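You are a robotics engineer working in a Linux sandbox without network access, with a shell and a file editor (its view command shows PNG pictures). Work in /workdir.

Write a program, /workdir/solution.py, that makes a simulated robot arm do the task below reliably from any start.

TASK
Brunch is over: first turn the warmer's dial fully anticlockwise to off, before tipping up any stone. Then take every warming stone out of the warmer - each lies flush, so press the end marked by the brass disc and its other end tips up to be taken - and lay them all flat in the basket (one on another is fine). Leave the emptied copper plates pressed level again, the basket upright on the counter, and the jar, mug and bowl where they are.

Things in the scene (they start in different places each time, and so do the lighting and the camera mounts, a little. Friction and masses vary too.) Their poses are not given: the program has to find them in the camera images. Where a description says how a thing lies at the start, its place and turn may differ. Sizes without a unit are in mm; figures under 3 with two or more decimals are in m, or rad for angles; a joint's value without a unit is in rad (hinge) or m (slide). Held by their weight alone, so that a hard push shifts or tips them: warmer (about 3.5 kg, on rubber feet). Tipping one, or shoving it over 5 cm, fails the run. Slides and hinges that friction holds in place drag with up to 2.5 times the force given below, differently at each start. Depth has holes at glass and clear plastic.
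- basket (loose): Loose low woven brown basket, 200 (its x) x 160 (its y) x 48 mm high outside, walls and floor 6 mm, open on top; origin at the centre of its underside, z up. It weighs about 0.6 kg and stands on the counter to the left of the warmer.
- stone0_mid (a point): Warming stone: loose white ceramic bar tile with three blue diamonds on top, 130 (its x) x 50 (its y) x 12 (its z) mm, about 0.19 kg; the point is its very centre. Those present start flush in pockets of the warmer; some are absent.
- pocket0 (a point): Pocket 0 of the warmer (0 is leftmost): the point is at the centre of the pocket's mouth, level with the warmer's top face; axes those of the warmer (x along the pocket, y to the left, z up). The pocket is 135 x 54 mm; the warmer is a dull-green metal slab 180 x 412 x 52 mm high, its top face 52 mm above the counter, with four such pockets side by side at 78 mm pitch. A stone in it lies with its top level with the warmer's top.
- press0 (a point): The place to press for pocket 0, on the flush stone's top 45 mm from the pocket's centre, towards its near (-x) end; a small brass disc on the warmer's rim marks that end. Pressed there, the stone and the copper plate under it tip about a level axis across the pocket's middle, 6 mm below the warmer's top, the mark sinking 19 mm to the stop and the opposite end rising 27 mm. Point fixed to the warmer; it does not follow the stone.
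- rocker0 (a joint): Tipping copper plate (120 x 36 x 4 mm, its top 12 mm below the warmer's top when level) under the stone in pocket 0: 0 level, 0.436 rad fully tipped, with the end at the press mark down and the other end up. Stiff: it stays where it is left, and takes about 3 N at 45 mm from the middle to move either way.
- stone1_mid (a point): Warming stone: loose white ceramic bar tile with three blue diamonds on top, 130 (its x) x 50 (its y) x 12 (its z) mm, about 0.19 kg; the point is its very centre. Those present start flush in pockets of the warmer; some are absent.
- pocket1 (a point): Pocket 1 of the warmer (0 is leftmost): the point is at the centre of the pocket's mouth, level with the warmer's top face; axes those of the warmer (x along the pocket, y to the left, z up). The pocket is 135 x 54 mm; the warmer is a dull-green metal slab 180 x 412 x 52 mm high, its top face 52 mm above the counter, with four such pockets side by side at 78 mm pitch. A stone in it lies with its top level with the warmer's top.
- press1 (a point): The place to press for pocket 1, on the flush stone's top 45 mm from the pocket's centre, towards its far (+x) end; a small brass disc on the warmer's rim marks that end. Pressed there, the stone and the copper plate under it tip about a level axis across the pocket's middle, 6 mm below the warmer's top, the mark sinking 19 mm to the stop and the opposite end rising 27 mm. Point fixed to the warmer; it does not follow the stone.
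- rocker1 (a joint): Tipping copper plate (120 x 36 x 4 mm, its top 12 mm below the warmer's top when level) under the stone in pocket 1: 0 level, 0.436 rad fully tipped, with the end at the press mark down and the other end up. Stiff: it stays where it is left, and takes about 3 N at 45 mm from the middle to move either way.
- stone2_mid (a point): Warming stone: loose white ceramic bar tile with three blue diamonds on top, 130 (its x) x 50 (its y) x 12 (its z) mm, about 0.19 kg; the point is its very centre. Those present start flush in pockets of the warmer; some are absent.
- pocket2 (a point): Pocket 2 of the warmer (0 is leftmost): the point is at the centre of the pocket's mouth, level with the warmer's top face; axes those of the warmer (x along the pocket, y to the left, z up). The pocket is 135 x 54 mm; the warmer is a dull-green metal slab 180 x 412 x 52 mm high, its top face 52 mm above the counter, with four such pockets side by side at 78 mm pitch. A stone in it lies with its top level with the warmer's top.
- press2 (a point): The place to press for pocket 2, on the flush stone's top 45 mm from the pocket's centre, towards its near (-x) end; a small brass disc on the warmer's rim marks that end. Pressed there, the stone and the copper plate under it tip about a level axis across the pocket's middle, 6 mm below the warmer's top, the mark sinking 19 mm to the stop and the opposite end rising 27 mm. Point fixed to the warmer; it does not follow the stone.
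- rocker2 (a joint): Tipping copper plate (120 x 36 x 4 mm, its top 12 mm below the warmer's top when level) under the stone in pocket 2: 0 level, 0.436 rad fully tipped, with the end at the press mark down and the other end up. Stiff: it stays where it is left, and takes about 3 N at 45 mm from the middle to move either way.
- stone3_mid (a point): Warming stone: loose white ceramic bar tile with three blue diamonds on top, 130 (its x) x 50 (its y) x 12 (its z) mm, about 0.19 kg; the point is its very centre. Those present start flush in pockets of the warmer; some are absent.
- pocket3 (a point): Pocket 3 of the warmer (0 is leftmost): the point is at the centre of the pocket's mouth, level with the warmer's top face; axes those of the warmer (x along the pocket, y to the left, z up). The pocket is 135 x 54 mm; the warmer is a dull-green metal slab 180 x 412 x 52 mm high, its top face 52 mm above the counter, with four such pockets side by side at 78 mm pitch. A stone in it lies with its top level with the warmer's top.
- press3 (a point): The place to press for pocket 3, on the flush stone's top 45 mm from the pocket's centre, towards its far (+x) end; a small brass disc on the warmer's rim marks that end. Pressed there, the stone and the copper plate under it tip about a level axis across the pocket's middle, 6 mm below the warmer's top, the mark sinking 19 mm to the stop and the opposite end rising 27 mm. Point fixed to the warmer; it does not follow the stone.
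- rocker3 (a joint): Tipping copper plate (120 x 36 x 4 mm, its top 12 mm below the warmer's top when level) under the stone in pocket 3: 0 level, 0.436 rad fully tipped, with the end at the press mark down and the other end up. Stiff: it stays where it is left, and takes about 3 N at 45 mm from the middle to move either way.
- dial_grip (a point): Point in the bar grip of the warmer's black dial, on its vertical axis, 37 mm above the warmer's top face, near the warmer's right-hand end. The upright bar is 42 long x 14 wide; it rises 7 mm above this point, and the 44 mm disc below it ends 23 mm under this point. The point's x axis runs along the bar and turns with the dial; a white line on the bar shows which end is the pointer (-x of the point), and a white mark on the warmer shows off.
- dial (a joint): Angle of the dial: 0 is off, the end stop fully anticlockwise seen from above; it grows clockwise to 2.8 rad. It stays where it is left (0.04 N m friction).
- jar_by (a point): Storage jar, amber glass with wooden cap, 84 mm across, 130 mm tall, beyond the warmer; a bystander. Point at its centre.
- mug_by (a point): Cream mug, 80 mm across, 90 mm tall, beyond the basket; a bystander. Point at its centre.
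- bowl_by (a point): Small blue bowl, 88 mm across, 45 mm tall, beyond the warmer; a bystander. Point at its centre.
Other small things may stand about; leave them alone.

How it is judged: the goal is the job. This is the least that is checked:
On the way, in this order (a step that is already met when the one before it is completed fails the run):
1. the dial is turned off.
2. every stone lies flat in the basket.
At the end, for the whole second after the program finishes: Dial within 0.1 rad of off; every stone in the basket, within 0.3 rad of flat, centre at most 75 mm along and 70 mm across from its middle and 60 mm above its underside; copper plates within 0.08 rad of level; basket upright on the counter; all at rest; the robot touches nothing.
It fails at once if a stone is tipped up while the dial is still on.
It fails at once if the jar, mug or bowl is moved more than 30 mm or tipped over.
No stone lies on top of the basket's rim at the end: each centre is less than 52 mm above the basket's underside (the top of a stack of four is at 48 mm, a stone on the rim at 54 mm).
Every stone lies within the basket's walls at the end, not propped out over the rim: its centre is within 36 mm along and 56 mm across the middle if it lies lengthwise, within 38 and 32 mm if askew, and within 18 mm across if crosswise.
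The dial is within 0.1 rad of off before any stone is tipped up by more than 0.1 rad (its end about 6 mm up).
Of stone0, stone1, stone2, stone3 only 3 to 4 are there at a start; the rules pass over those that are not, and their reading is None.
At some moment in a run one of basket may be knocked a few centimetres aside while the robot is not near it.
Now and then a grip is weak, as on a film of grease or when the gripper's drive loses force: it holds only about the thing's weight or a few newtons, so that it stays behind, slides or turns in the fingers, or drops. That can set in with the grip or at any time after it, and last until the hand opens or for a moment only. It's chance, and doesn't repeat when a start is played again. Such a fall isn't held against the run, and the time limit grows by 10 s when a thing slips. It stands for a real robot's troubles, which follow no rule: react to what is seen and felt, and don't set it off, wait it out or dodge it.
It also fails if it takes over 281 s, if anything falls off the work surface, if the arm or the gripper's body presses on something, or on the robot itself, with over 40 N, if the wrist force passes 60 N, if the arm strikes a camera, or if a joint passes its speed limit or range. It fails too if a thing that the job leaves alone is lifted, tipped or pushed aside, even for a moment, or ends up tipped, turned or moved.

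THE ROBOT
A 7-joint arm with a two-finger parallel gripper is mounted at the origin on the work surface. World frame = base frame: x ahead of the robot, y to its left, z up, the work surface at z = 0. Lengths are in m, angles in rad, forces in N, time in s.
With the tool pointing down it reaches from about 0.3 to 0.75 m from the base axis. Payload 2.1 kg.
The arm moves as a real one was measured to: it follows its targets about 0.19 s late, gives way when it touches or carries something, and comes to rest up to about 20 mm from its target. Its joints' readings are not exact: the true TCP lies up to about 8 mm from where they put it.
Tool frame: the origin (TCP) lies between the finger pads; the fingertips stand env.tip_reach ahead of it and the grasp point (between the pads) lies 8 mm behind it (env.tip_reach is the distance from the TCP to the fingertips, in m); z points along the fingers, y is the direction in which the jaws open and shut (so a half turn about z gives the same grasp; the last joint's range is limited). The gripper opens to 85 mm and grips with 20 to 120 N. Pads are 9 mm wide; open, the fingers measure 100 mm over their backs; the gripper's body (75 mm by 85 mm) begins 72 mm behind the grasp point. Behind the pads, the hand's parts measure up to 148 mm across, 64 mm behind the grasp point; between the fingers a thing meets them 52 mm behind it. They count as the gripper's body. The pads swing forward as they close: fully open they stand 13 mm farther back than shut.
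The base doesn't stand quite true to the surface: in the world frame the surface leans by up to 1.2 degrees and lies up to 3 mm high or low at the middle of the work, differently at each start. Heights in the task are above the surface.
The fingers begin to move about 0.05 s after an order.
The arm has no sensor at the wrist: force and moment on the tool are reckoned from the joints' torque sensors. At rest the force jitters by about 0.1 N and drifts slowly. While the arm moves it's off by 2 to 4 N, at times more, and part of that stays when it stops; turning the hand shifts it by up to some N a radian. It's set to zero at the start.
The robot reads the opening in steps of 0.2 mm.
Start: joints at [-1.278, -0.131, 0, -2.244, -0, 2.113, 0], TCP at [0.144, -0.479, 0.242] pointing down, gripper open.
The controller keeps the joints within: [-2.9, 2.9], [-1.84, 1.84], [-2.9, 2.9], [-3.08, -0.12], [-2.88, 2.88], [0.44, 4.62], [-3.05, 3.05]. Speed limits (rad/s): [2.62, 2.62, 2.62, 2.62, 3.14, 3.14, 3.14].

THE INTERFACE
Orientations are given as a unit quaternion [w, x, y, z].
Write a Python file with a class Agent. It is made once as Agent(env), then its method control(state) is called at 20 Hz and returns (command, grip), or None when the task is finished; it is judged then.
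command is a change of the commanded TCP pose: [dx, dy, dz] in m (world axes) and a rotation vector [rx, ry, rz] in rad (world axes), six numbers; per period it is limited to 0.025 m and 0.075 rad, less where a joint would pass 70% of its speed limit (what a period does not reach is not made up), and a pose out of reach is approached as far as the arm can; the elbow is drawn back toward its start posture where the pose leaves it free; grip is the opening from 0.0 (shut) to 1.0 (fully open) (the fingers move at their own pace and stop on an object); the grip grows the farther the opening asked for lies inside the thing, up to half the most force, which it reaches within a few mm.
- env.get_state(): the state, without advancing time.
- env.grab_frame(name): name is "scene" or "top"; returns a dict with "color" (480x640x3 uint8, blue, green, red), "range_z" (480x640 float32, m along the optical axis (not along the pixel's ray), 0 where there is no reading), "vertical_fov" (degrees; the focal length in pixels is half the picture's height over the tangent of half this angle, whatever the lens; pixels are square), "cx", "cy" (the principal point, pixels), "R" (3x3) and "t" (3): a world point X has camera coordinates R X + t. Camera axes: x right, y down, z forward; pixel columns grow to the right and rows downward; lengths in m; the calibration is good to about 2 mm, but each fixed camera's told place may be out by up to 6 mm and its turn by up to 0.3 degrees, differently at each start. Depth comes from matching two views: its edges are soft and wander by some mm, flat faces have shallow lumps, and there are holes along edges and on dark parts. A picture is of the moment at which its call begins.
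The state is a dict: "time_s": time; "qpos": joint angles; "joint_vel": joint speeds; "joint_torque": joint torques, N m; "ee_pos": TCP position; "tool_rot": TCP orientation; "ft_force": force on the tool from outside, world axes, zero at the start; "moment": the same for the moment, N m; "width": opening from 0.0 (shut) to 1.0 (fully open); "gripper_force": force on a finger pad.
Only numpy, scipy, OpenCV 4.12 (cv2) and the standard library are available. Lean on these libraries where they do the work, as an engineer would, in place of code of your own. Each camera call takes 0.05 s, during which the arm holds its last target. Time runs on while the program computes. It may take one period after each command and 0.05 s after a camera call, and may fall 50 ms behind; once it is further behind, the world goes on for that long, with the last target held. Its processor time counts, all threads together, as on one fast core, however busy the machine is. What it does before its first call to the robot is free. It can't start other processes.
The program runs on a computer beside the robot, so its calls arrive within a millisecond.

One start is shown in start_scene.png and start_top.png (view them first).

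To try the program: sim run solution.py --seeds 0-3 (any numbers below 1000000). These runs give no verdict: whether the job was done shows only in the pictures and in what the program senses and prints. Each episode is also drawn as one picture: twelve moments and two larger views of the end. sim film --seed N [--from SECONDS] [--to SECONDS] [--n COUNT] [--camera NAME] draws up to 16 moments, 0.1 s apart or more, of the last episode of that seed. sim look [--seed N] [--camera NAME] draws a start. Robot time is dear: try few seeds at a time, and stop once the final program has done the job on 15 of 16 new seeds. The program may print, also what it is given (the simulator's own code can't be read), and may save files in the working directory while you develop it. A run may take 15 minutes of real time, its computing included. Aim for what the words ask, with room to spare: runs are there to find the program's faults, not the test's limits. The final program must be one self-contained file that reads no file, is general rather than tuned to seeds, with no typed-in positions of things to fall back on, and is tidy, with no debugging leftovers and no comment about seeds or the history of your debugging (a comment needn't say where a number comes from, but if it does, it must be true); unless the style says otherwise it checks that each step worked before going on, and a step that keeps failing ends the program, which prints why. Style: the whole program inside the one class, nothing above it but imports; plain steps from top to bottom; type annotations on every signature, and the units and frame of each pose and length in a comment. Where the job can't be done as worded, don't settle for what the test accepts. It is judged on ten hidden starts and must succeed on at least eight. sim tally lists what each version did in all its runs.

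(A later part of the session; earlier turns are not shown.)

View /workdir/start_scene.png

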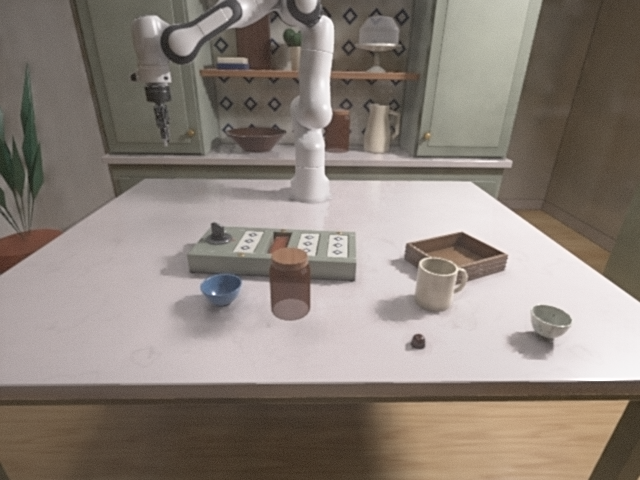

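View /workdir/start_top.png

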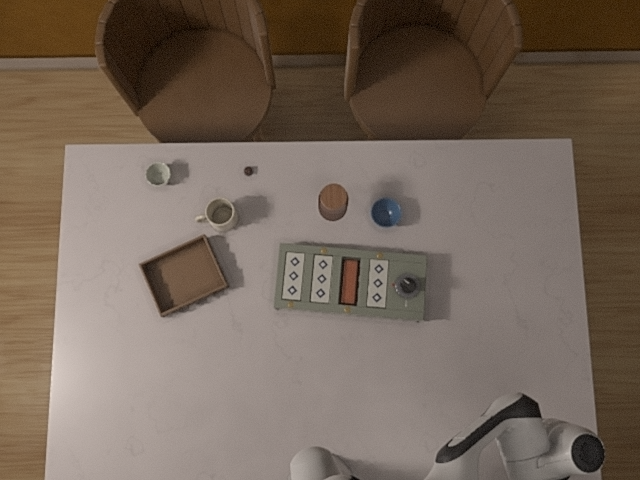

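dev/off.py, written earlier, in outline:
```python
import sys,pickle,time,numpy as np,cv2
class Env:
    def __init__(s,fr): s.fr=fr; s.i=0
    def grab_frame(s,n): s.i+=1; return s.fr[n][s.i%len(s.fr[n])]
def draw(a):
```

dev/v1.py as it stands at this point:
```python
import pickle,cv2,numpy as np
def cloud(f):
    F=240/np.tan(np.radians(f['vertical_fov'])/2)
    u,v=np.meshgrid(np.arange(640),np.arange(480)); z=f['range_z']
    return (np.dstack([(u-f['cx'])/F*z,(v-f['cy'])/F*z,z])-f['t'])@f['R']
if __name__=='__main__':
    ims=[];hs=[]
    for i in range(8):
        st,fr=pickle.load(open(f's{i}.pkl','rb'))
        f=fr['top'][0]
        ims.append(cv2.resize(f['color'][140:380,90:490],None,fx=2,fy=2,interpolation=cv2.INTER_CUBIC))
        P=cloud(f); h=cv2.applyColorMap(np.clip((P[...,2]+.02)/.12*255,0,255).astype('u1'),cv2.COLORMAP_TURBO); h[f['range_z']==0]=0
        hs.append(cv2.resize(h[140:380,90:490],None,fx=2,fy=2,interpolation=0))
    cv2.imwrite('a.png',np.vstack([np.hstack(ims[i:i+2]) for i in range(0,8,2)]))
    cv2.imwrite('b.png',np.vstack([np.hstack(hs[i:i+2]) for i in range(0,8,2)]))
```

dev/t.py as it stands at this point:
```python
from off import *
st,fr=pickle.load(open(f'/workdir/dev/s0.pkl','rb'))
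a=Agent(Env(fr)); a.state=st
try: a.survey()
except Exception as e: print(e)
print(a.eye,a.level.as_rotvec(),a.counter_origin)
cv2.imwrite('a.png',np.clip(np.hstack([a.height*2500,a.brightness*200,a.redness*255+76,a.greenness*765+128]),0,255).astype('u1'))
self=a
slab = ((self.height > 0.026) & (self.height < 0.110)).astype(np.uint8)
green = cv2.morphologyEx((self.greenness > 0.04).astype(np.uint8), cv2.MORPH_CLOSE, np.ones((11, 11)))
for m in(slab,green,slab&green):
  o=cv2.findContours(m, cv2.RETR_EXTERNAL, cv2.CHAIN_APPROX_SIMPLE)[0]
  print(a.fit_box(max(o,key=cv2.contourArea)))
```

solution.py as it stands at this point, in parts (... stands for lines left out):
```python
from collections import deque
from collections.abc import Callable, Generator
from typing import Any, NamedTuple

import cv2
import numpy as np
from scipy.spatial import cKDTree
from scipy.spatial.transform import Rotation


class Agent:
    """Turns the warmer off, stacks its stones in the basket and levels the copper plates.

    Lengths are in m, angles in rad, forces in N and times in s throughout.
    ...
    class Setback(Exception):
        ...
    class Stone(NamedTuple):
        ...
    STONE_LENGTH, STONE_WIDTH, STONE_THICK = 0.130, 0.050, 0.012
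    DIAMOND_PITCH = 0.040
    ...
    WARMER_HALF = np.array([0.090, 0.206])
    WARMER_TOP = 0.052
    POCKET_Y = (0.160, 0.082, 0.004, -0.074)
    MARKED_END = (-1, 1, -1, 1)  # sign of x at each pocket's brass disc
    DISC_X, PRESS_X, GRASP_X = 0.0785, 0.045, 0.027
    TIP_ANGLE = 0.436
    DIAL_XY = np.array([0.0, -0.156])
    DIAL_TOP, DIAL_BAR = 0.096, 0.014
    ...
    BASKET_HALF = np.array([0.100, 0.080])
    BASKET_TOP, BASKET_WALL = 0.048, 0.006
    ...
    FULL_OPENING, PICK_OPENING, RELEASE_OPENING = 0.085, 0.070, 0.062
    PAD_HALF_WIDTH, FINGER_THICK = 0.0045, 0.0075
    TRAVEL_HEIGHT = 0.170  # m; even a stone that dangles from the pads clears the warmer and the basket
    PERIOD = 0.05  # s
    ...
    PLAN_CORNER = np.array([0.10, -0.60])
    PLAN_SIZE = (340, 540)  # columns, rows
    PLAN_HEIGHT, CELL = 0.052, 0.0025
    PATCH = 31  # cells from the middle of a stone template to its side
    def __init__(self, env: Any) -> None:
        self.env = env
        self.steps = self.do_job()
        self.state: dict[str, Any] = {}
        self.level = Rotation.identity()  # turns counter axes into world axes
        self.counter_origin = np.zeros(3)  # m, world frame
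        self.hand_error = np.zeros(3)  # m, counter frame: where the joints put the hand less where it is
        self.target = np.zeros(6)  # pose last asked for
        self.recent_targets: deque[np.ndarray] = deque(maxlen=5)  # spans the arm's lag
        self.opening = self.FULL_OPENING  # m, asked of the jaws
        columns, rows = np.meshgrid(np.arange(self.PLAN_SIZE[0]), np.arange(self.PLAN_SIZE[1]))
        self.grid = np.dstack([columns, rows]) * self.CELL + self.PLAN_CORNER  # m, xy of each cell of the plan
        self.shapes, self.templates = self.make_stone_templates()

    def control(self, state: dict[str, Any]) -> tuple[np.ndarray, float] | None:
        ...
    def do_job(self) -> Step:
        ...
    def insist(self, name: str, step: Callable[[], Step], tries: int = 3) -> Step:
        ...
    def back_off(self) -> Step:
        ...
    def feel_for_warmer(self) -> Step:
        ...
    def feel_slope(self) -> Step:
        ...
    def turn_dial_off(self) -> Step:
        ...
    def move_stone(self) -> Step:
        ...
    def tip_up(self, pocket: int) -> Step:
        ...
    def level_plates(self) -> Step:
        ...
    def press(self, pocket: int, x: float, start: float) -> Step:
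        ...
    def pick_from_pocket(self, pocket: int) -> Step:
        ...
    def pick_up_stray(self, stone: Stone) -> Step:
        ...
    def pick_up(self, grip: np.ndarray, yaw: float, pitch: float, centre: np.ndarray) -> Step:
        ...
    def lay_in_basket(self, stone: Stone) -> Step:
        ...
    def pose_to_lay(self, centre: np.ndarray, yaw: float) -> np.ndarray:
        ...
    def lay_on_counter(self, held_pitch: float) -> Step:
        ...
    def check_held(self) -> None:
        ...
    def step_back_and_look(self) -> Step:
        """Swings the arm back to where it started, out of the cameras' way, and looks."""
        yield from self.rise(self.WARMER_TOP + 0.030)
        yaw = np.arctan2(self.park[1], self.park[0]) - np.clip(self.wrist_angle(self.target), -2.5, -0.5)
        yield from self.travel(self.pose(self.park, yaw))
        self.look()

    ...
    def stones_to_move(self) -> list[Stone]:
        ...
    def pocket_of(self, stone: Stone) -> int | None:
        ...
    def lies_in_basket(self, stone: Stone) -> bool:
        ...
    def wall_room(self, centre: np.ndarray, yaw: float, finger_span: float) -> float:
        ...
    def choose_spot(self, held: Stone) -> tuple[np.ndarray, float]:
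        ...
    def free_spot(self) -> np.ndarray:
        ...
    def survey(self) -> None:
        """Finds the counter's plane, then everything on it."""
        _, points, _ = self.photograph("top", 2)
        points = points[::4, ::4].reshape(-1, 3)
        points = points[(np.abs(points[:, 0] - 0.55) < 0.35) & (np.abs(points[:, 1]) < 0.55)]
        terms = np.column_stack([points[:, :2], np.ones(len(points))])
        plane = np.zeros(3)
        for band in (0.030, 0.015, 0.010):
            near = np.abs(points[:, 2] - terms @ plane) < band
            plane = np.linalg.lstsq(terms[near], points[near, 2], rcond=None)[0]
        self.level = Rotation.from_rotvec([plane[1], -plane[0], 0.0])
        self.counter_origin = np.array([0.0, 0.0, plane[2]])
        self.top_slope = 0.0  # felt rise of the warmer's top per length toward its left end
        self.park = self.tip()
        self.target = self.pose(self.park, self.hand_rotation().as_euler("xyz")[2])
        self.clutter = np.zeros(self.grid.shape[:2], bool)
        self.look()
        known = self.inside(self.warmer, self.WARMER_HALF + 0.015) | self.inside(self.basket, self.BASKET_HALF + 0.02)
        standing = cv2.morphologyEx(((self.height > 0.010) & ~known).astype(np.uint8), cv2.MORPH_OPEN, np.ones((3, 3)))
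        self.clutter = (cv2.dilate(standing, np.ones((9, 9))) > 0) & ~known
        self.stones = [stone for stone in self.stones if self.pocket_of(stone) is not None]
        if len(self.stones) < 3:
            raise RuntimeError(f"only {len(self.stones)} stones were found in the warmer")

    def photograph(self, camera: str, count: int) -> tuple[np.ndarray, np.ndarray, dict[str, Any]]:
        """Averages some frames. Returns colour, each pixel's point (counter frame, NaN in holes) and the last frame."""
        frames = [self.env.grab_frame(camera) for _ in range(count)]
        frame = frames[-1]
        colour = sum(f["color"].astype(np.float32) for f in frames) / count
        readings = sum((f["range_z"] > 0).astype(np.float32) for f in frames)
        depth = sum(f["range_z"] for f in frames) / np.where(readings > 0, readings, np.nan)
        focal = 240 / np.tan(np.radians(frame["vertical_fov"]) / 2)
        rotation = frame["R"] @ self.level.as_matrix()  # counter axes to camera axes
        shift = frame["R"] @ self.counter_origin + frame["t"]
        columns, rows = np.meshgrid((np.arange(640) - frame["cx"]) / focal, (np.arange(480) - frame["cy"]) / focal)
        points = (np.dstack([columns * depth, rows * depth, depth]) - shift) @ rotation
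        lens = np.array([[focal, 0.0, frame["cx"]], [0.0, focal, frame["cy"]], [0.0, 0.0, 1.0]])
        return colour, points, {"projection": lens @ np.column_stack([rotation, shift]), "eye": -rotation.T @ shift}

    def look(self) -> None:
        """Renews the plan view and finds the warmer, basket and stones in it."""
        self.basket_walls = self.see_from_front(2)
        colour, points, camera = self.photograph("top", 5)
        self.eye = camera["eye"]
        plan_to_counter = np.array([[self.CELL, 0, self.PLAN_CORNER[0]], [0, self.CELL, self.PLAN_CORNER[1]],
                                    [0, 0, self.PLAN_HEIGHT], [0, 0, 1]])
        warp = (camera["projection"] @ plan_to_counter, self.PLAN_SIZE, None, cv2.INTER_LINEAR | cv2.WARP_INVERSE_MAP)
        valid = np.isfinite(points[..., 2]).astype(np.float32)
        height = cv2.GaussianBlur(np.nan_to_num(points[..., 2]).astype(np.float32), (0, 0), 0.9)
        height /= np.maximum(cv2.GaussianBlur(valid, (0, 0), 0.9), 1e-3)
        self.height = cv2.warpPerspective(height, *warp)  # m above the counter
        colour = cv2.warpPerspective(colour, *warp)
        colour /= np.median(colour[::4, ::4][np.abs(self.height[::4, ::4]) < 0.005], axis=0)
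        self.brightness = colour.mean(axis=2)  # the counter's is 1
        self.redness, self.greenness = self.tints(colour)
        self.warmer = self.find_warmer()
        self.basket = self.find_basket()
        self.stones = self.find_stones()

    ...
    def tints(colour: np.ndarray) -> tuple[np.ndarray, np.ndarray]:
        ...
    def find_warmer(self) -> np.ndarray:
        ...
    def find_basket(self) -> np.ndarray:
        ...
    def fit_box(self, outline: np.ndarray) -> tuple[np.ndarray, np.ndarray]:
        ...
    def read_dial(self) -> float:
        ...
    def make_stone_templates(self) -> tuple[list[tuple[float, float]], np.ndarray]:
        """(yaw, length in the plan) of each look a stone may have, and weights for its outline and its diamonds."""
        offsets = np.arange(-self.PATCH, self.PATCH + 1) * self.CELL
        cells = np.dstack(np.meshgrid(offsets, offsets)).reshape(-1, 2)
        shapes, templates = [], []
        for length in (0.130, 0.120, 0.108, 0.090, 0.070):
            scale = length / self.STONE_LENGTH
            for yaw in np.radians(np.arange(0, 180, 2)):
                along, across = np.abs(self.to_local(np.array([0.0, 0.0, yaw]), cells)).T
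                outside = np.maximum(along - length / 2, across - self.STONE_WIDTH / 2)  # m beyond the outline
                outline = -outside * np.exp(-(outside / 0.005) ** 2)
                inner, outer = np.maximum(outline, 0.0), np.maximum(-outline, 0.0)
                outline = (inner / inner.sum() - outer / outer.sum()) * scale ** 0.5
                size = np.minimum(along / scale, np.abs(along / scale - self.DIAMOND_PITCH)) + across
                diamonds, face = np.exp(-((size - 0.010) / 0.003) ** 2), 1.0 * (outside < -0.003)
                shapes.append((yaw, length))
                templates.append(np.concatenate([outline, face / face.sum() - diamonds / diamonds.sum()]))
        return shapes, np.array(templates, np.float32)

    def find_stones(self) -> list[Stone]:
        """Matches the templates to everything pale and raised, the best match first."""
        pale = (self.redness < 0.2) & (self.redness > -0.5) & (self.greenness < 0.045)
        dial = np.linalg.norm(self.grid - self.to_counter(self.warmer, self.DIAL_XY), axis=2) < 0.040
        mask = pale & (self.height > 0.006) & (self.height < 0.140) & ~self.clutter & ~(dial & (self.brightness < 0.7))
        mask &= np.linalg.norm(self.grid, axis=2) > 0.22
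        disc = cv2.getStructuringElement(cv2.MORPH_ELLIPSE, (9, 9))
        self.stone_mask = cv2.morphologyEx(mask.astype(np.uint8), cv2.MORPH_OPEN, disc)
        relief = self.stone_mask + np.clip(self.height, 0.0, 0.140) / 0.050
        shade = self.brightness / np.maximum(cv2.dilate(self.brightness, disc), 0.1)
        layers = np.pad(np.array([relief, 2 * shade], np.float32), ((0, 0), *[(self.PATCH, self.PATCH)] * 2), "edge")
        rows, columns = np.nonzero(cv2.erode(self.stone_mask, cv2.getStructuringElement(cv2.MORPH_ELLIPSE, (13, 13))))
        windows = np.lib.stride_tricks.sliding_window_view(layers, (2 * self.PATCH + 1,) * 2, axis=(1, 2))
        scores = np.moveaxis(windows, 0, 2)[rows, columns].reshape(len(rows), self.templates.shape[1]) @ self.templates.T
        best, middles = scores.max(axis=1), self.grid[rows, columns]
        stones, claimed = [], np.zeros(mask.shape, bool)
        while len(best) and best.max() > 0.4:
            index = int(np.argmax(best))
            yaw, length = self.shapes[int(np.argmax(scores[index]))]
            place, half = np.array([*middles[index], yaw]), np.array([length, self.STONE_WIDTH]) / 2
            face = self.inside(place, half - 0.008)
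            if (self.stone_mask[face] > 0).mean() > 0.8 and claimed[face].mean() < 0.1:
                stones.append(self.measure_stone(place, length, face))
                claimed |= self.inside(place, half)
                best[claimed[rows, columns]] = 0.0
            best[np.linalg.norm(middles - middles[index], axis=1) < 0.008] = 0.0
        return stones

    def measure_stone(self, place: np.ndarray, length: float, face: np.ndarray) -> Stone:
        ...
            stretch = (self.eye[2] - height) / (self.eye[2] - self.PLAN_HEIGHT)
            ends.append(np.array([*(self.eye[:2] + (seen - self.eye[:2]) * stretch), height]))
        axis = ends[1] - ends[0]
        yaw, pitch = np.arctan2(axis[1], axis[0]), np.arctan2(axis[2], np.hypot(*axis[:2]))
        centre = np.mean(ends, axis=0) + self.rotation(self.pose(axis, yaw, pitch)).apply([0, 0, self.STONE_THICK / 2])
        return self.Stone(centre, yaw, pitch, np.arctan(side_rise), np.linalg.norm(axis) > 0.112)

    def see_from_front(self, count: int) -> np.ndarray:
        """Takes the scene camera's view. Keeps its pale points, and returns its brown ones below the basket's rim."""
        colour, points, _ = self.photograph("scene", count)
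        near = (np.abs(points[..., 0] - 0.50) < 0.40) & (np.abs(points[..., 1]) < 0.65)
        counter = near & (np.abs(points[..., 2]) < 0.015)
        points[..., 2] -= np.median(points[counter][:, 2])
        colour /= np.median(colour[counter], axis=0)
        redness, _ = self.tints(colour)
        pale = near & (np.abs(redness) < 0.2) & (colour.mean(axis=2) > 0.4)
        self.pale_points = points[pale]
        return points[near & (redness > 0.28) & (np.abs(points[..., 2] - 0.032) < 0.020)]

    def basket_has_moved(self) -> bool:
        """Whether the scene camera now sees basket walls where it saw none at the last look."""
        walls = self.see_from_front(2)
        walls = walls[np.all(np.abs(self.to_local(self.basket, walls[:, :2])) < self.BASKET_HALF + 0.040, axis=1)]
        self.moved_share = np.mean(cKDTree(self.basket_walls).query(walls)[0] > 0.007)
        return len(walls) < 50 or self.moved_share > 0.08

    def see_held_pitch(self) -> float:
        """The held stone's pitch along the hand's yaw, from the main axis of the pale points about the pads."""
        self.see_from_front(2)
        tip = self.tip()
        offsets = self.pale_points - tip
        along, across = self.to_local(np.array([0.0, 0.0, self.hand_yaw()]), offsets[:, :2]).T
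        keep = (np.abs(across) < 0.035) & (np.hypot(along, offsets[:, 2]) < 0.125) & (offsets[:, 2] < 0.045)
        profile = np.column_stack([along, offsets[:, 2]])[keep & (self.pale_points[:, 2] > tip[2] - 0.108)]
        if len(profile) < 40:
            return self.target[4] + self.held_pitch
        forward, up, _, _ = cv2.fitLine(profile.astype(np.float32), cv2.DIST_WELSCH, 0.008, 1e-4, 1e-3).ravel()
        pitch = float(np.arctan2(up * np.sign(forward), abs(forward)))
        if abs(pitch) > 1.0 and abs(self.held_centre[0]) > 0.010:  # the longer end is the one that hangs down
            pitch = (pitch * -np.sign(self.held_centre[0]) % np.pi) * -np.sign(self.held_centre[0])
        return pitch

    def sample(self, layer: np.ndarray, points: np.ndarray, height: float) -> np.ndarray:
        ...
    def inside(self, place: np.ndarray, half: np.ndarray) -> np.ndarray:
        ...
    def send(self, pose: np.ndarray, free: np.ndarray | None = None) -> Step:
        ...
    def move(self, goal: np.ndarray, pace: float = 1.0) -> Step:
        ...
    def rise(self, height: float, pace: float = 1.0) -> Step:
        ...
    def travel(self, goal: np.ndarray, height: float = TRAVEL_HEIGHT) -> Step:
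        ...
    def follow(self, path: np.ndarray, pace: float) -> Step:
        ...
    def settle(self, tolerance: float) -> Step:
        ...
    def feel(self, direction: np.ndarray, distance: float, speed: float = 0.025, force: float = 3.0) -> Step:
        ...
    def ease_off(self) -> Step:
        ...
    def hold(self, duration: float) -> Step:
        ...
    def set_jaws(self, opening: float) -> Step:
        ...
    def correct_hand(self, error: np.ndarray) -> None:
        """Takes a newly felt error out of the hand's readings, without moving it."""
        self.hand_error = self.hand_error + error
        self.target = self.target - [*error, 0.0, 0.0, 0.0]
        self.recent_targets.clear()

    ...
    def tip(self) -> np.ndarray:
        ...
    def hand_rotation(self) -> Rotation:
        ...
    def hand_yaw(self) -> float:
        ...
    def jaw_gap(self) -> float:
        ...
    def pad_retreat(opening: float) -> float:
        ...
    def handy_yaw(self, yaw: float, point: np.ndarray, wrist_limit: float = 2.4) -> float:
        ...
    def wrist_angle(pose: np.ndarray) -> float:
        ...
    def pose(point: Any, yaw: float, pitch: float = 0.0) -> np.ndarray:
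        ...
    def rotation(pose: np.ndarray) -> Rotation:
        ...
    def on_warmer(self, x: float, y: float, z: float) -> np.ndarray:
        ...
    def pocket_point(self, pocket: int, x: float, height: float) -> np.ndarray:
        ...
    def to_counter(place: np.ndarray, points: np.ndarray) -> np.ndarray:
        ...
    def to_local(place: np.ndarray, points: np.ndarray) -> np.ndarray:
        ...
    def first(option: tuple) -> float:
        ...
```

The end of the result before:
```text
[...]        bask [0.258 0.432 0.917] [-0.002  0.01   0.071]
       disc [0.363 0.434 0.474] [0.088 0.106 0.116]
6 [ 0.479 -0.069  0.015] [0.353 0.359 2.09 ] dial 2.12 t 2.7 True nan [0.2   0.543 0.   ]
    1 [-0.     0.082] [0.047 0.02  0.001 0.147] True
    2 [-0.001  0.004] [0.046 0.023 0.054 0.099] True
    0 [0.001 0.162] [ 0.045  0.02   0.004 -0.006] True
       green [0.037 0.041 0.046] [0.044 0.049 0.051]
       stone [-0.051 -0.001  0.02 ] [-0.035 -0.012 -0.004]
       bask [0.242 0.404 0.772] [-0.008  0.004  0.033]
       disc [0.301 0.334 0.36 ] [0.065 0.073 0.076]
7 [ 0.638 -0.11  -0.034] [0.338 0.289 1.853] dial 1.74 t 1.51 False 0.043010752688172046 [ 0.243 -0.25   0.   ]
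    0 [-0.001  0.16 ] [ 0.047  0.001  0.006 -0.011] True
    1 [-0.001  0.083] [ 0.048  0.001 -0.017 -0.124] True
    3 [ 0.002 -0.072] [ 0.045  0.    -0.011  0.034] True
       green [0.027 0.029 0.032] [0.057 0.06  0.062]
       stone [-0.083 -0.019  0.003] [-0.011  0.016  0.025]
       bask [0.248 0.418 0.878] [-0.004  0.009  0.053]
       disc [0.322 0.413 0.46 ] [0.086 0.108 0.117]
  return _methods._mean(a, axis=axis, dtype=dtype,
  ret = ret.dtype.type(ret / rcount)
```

```bash
cd /workdir/dev; cat > t.py <<'E'
from off import *
from v1 import cloud
log,fr=pickle.load(open('dyn.pkl','rb'))
st,f0=pickle.load(open('s0.pkl','rb'))
Hs=[]
for f in [f0['top'][0],f0['top'][3]]+[fr[k][1]['top'] for k in('open','half','touch','tilt')]:
    v=(f['range_z']>0).astype('f4'); H=cv2.GaussianBlur(cloud(f)[...,2].astype('f4')*v,(0,0),3)/cv2.GaussianBlur(v,(0,0),3)
    Hs.append((H-cv2.GaussianBlur(H,(0,0),20))[350:450,100:220].ravel())
print(np.corrcoef(Hs),np.std(Hs,1))
import cProfile,pstats
st,fr=pickle.load(open(f's1.pkl','rb'))
a=Agent(Env(fr)); a.state=st; a.survey()
cProfile.run('a.look()','p'); pstats.Stats('p').sort_stats('tottime').print_stats(8)
ims=[]
for i in (0,3,4,6):
    st,fr=pickle.load(open(f's{i}.pkl','rb')); c=np.mean([f['color'] for f in fr['scene'][:2]],0).astype('f4')
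    n=c/np.median(c[320:370,200:440].reshape(-1,3),0); r,g=a.tints(n.astype('f4'))
    ims.append(cv2.resize(np.hstack([c[170:330,330:600],np.dstack([r*400+76]*3)[170:330,330:600]]),None,fx=2.5,fy=2.5))
cv2.imwrite('a.png',np.clip(np.vstack(ims),0,255).astype('u1'))
E
OMP_NUM_THREADS=1 OPENBLAS_NUM_THREADS=1 python3 t.py
```

View /workdir/dev/a.png

```text
[[1.    0.523 0.483 0.487 0.479 0.604]
 [0.523 1.    0.578 0.58  0.668 0.616]
 [0.483 0.578 1.    0.512 0.546 0.577]
 [0.487 0.58  0.512 1.    0.632 0.709]
 [0.479 0.668 0.546 0.632 1.    0.583]
 [0.604 0.616 0.577 0.709 0.583 1.   ]] [0.002 0.002 0.003 0.002 0.002 0.002]
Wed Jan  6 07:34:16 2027    p

         1777 function calls in 2.789 seconds

   Ordered by: internal time
   List reduced from 200 to 8 due to restriction <8>

   ncalls  tottime  percall  cumtime  percall filename:lineno(function)
        1    2.678    2.678    2.701    2.701 /workdir/solution.py:548(find_stones)
       82    0.022    0.000    0.022    0.000 {method 'reduce' of 'numpy.ufunc' objects}
        1    0.015    0.015    0.043    0.043 /workdir/solution.py:591(see_from_front)
        2    0.014    0.007    0.034    0.017 /workdir/solution.py:430(photograph)
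        6    0.007    0.001    0.013    0.002 {built-in method builtins.sum}
       40    0.006    0.000    0.006    0.000 {method 'astype' of 'numpy.ndarray' objects}
        4    0.005    0.001    0.005    0.001 {GaussianBlur}
```

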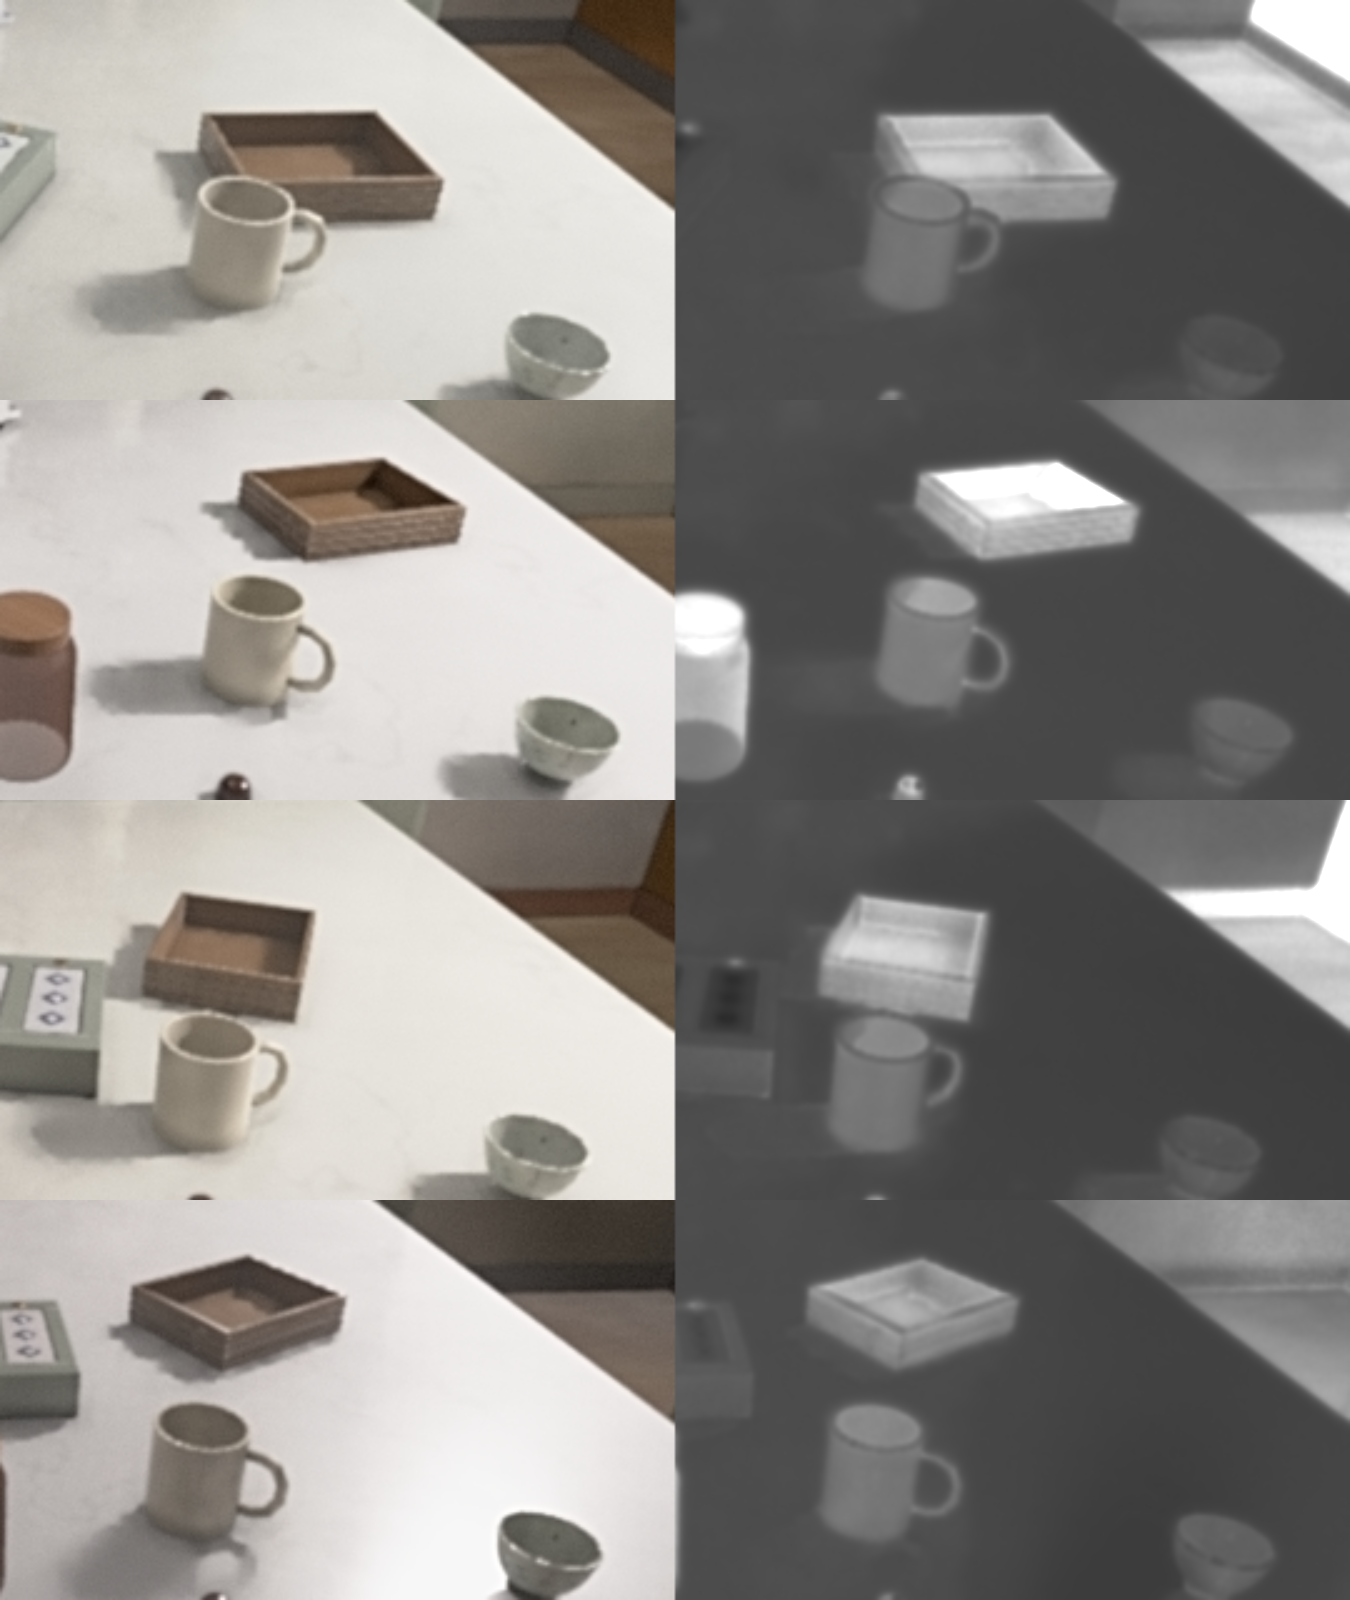

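```bash
cd /workdir; cat > dev/ed.py <<'E'
def edit(pairs,path='/workdir/solution.py'):
    s=open(path).read()
    for p in pairs:
        if len(p)==2:
            assert s.count(p[0])==1,(s.count(p[0]),p[0]); s=s.replace(*p)
        else:
            assert s.count(p[0])==1,(s.count(p[0]),p[0]); a=s.index(p[0]); b=s.index(p[1],a); s=s[:a]+p[2]+s[b:]
    open(path,'w').write(s)
E
cd dev; python3 - <<'E'
from ed import edit
edit([
("return shapes, np.array(templates, np.float32)","return shapes, np.round(templates, 7).astype(np.float32)"),
('''        pale = (self.redness < 0.2) & (self.redness > -0.5) & (self.greenness < 0.045)
''','''        ribs = np.array([[x, y - 0.039] for x in (-0.05, 0.0, 0.05) for y in self.POCKET_Y[:3]])  # m, warmer frame
        ribs = self.to_counter(self.warmer, ribs)
        paint_green = np.percentile(self.sample(self.greenness, ribs, self.WARMER_TOP), 70)
        paint_bright = np.percentile(self.sample(self.brightness, ribs, self.WARMER_TOP), 50)
        paint = (self.greenness > paint_green - 0.020) & (self.brightness < 1.25 * paint_bright)
        paint = cv2.morphologyEx(paint.astype(np.uint8), cv2.MORPH_OPEN, np.ones((3, 3))) > 0
        pale = (self.redness < 0.2) & ~(paint & self.inside(self.warmer, self.WARMER_HALF + 0.025))
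'''),
("        self.basket_walls = self.see_from_front(2)\n","        self.basket_from_front = self.see_from_front()[0]\n"),
("    def see_from_front(","    def see_held_pitch",'''    def see_from_front(self) -> tuple[np.ndarray, np.ndarray]:
        """What the scene camera shows: the mask of low brown pixels, and the pale points (counter frame)."""
        colour, points, _ = self.photograph("scene", 2)
        near = (np.abs(points[..., 0] - 0.50) < 0.40) & (np.abs(points[..., 1]) < 0.65)
        counter = near & (np.abs(points[..., 2]) < 0.015)
        points[..., 2] -= np.median(points[counter][:, 2])
        colour /= np.median(colour[counter], axis=0)
        redness, _ = self.tints(colour)
        self.front_points = points
        return redness, points[near & (np.abs(redness) < 0.2) & (colour.mean(axis=2) > 0.4)]

    def basket_has_moved(self) -> bool:
        """Whether the scene camera now sees basket where it saw none at the last look."""
        redness, _ = self.see_from_front()
        points = self.front_points
        around = np.all(np.abs(self.to_local(self.basket, points[..., :2])) < self.BASKET_HALF + 0.05, axis=2)
        brown = around & (points[..., 2] < self.BASKET_TOP + 0.008) & (redness > 0.15)
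        self.moved_share = np.sum(brown & (cv2.dilate(self.basket_from_front, np.ones((3, 3))) < 0.10))
        return self.moved_share > 20

'''),
("        self.see_from_front(2)\n        tip = self.tip()\n        offsets = self.pale_points - tip\n","        offsets = self.see_from_front()[1] - self.tip()\n"),
("[keep & (self.pale_points[:, 2] > tip[2] - 0.108)]","[keep & (offsets[:, 2] > -0.108)]"),
("from scipy.spatial import cKDTree\n",""),
])
E
sed -i '/for nm,m in/,+1d' off.py; OMP_NUM_THREADS=1 OPENBLAS_NUM_THREADS=1 python3 off.py
```

View /workdir/dev/a.png

```text
0 [ 0.486 -0.107 -0.455] [0.517 0.388 1.604] dial 1.86 t 0.22 False 0 [0.315 0.13  0.   ]
    0 [0.001 0.161] [ 0.045 -0.001 -0.011 -0.056] True
    2 [-0.001  0.004] [ 0.048 -0.     0.078  0.104] True
    1 [0.    0.082] [ 0.045 -0.001 -0.025 -0.06 ] True
    3 [ 0.001 -0.073] [ 0.044 -0.001  0.014  0.043] True
1 [ 0.598 -0.142  0.267] [0.52  0.411 1.544] dial 2.54 t 0.21 False 0 [ 0.233 -0.25   0.   ]
    0 [-0.     0.161] [ 0.045  0.013  0.01  -0.087] True
    2 [0.001 0.005] [ 0.047  0.    -0.08  -0.139] True
    1 [0.002 0.082] [ 0.046  0.01  -0.016 -0.081] True
    3 [-0.    -0.075] [0.046 0.013 0.003 0.063] True
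2 [ 0.54  -0.202 -0.556] [0.35  0.394 0.091] dial 1.94 t 0.23 False 0 [ 0.243 -0.25   0.   ]
    1 [-0.     0.082] [ 0.045  0.002  0.016 -0.087] True
    0 [0.    0.162] [0.043 0.001 0.032 0.006] True
    2 [-0.     0.006] [0.047 0.004 0.048 0.047] True
    3 [-0.    -0.074] [ 0.043  0.008  0.06  -0.041] True
3 [ 0.512 -0.232  0.032] [0.379 0.46  1.786] dial 2.22 t 0.22 False 0 [ 0.28 -0.2   0.  ]
    0 [-0.001  0.16 ] [ 0.045  0.002 -0.013  0.084] True
    2 [0.001 0.005] [ 0.046 -0.004 -0.048 -0.037] True
    3 [ 0.001 -0.073] [ 0.047  0.002 -0.007 -0.051] True
4 [ 0.57  -0.038 -0.176] [0.447 0.337 2.722] dial 2.4 t 0.19 False 0 [ 0.233 -0.25   0.   ]
    0 [-0.001  0.16 ] [ 0.049 -0.003  0.015 -0.004] True
    1 [0.    0.082] [ 0.047 -0.004  0.048  0.009] True
    2 [-0.002  0.005] [ 0.047 -0.002  0.072  0.08 ] True
    3 [ 0.    -0.073] [ 0.045 -0.002 -0.01  -0.087] True
5 [ 0.558 -0.147 -0.564] [0.571 0.227 1.678] dial 1.82 t 0.15 False 0 [ 0.233 -0.25   0.   ]
    3 [-0.001 -0.075] [ 0.044 -0.003  0.041 -0.073] True
    1 [0.    0.083] [ 0.044 -0.007  0.042  0.047] True
    0 [-0.     0.159] [ 0.043 -0.004 -0.014 -0.025] True
6 [ 0.479 -0.069  0.015] [0.353 0.359 2.09 ] dial 2.12 t 0.15 False 0 [0.2   0.543 0.   ]
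    2 [-0.001  0.004] [ 0.045 -0.013  0.049  0.11 ] True
    1 [-0.     0.082] [ 0.047 -0.015 -0.002  0.138] True
    0 [0.001 0.162] [ 0.045 -0.015  0.007 -0.013] True
7 [ 0.638 -0.11  -0.034] [0.338 0.289 1.853] dial 1.74 t 0.13 False 0 [ 0.243 -0.25   0.   ]
    1 [-0.001  0.083] [ 0.048  0.001 -0.017 -0.124] True
    0 [-0.001  0.16 ] [ 0.047  0.001  0.006 -0.011] True
    3 [ 0.002 -0.072] [ 0.045  0.    -0.011  0.034] True
```

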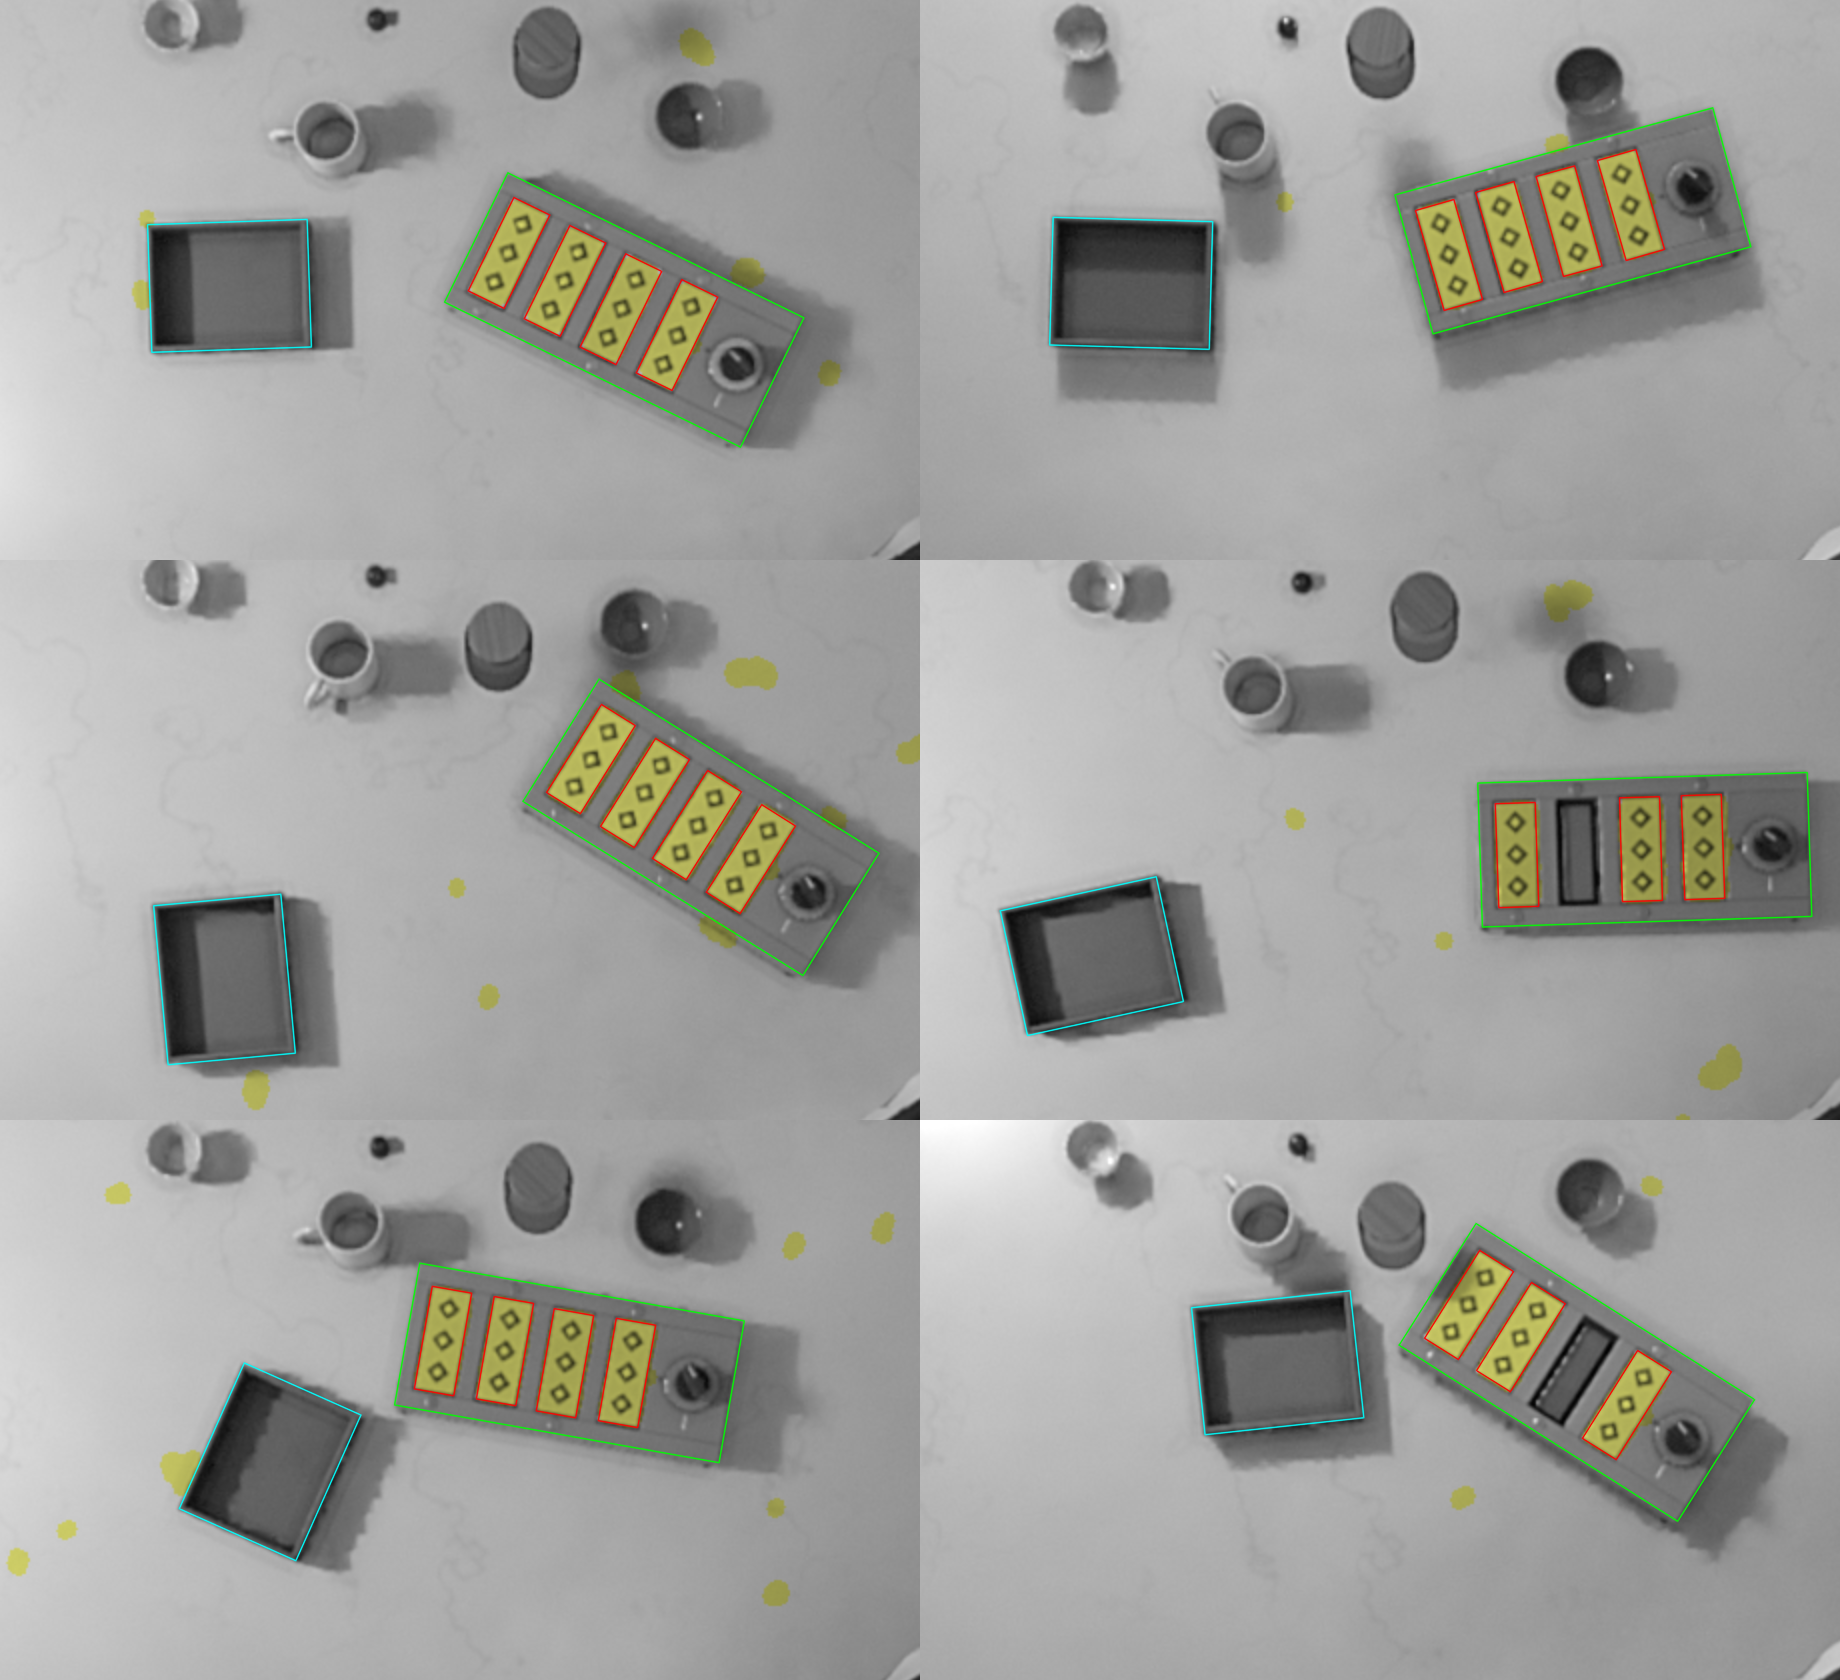

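```bash
cd /workdir/dev; python3 - <<'E'
from ed import edit
edit([
("        self.look()\n        known =","        self.look(12)\n        known ="),
("        self.stones = [stone for stone in self.stones if self.pocket_of(stone) is not None]\n",
'''        self.lumps = self.find_lumps()
        self.look()
        self.stones = [stone for stone in self.stones if self.pocket_of(stone) is not None]
'''),
("        self.clutter = np.zeros(self.grid.shape[:2], bool)\n","        self.clutter = np.zeros(self.grid.shape[:2], bool)\n        self.lumps = np.zeros(self.grid.shape[:2], np.float32)\n"),
("    def photograph(",'''    def find_lumps(self) -> np.ndarray:
        """The top camera's lasting height errors, read off the faces whose height is known."""
        error = self.height.copy()
        error[self.inside(self.warmer, self.WARMER_HALF)] -= self.WARMER_TOP
        error[self.inside(self.basket, self.BASKET_HALF)] -= self.BASKET_WALL
        flat = cv2.erode((np.abs(error) < 0.010).astype(np.float32), np.ones((7, 7)))
        return cv2.GaussianBlur(error * flat, (0, 0), 2.5) / np.maximum(cv2.GaussianBlur(flat, (0, 0), 2.5), 0.3)

    def photograph('''),
("    def look(self) -> None:","    def look(self, frames: int = 6) -> None:"),
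('self.photograph("top", 5)','self.photograph("top", frames)'),
("self.height = cv2.warpPerspective(height, *warp)  #","self.height = cv2.warpPerspective(height, *warp) - self.lumps  #"),
])
E
cat > wrap.py <<'E'
import sys,pickle,os,numpy as np,cv2
sys.path[:0]=['/workdir','/workdir/dev']
import solution
from off import draw
np.set_printoptions(precision=3,suppress=True,linewidth=200)
class Rec:
    def __init__(s,env): s.e=env; s.tip_reach=env.tip_reach; s.buf=[]
    def grab_frame(s,n):
        f=s.e.grab_frame(n); s.buf.append((n,f)); return f
class Agent(solution.Agent):
    def __init__(s,env):
        super().__init__(Rec(env)); s.dir=None; s.n=0; s.log=None
    def P(s,*a): print(f"{s.state['time_s']:6.1f}",*a)
    def control(s,st):
        r=super().control(st)
        if s.log: pickle.dump((st,s.tip(),s.target,s.opening),s.log); s.log.flush()
        return r
    def dump(s,kind,extra=None):
        if s.dir is None:
            s.dir=f"/workdir/dev/r{int(abs([f for n,f in s.env.buf if n=='top'][0]['t'][0])*1e7)}"; os.system; os.makedirs(s.dir,exist_ok=True); print(s.dir)
            for f in os.listdir(s.dir): os.remove(s.dir+'/'+f)
            s.log=open(s.dir+'/log.pkl','wb')
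        pickle.dump((s.state,s.env.buf,s.hand_error,s.target,extra),open(f'{s.dir}/{s.n:02d}_{kind}.pkl','wb')); s.env.buf=[]; s.n+=1
    def look(s,*a):
        try: super().look(*a)
        finally: s.dump('look')
        cv2.imwrite(f'{s.dir}/{s.n-1:02d}.jpg',draw(s))
        if s.n<2: return
        s.P('LOOK',s.n-1,'w',s.warmer,'b',s.basket,'dial',round(s.read_dial(),2))
        for t in s.stones:
            p=s.pocket_of(t)
            if p is None or abs(t.pitch)>.15: print('         stone',p,'in' if s.lies_in_basket(t) else 'OUT',s.to_local(s.basket,t.centre[:2]),np.array([t.centre[2],np.sin(t.yaw-s.basket[2]),t.pitch,t.roll]),t.whole)
    def correct_hand(s,e): super().correct_hand(e); s.P('hand_error',s.hand_error*1e3)
    def feel_slope(s): yield from super().feel_slope(); s.P('slope',s.top_slope)
    def press(s,p,x,st):
        r=yield from super().press(p,x,st); s.P('press',p,x,round(r*1e3,1)); return r
    def basket_has_moved(s):
        r=super().basket_has_moved(); s.dump('moved')
        if s.moved_share>3: s.P('moved',s.moved_share)
        return r
    def see_held_pitch(s):
        r=super().see_held_pitch(); s.dump('held',(s.held_centre,s.held_pitch)); s.P('held pitch',round(r,3),'gap',round(s.jaw_gap(),4),'F',round(s.state['gripper_force'],1)); return r
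    def set_jaws(s,o):
        a=s.tip(); yield from super().set_jaws(o)
        if VERB: s.P('jaws',o,round(s.jaw_gap(),4),round(s.state['gripper_force'],1),'tip',a,'shift',(s.tip()-a)*1e3,'q7',round(s.state['qpos'][6],2),round(s.wrist_angle(s.target),2))
VERB=True
E
cd ..; time sim run dev/wrap.py --seeds 0
```

```text
seed 0: ran (48.45 s, 0.85 s of it while the program computed)
  peaks (forces smoothed over 0.04 s; joint_speed as a share of its limit): {'wrist_N': 13.74, 'joint_speed': 0.52}
  printed:
    /workdir/dev/r202126
       0.0 LOOK 1 w [ 0.486 -0.107 -0.455] b [0.517 0.388 1.605] dial 1.86
       5.8 hand_error [0.    0.    3.355]
      10.3 hand_error [-3.8    1.861  3.355]
      14.5 hand_error [-6.377 -3.4    3.355]
      19.4 jaws 0.0 0.0108 60.0 tip [ 0.418 -0.247  0.076] shift [ 1.234 -1.562  2.742] q7 1.77 1.78
    Setback at 19 s in turning the dial off: the jaws did not close squarely on the bar
      19.8 jaws 0.02283899297423888 0.0228 0.0 tip [ 0.419 -0.249  0.079] shift [-1.299  1.263 -1.301] q7 1.77 1.78
      22.2 LOOK 2 w [ 0.486 -0.106 -0.457] b [0.517 0.388 1.605] dial 1.86
      27.1 jaws 0.0 0.0112 59.3 tip [ 0.418 -0.246  0.076] shift [ 2.531 -2.353  0.728] q7 1.76 1.78
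      31.6 jaws 0.05 0.0499 0.0 tip [ 0.419 -0.248  0.077] shift [-11.152  10.813  -9.954] q7 -0.24 -0.21
      33.5 LOOK 3 w [ 0.486 -0.106 -0.456] b [0.517 0.388 1.605] dial 0.06
    Setback at 34 s in turning the dial off: the end stop was not felt with the bar square in the jaws
      34.4 jaws 0.061925058548009365 0.0619 0.0 tip [ 0.149 -0.458  0.218] shift [-11.133  -3.179   4.5  ] q7 -0.51 -0.5
      34.7 LOOK 4 w [ 0.486 -0.106 -0.456] b [0.517 0.388 1.605] dial 0.06
      42.4 jaws 0.0 0.0112 58.7 tip [ 0.417 -0.246  0.077] shift [-1.727  0.38  -0.208] q7 -0.04 -0.02
      43.6 jaws 0.05 0.0499 0.0 tip [ 0.416 -0.246  0.077] shift [ 0.289  1.054 -0.294] q7 0.0 0.02
      45.5 LOOK 5 w [ 0.486 -0.106 -0.456] b [0.517 0.388 1.605] dial 0.14
    Setback at 46 s in turning the dial off: the end stop was not felt with the bar square in the jaws
      46.3 jaws 0.061925058548009365 0.0619 0.0 tip [ 0.156 -0.468  0.227] shift [-10.895  -2.879   4.718] q7 -0.48 -0.5
      46.7 LOOK 6 w [ 0.486 -0.106 -0.456] b [0.517 0.388 1.605] dial 0.14
    Stopped at 47 s: turning the dial off failed 3 times, the last because the end stop was not felt with the bar square in the jaws
seed 0 drawn, picture: /workdir/pics/film_10_0.png
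1 run

real	1m14.434s
user	0m0.030s
sys	0m0.004s
```

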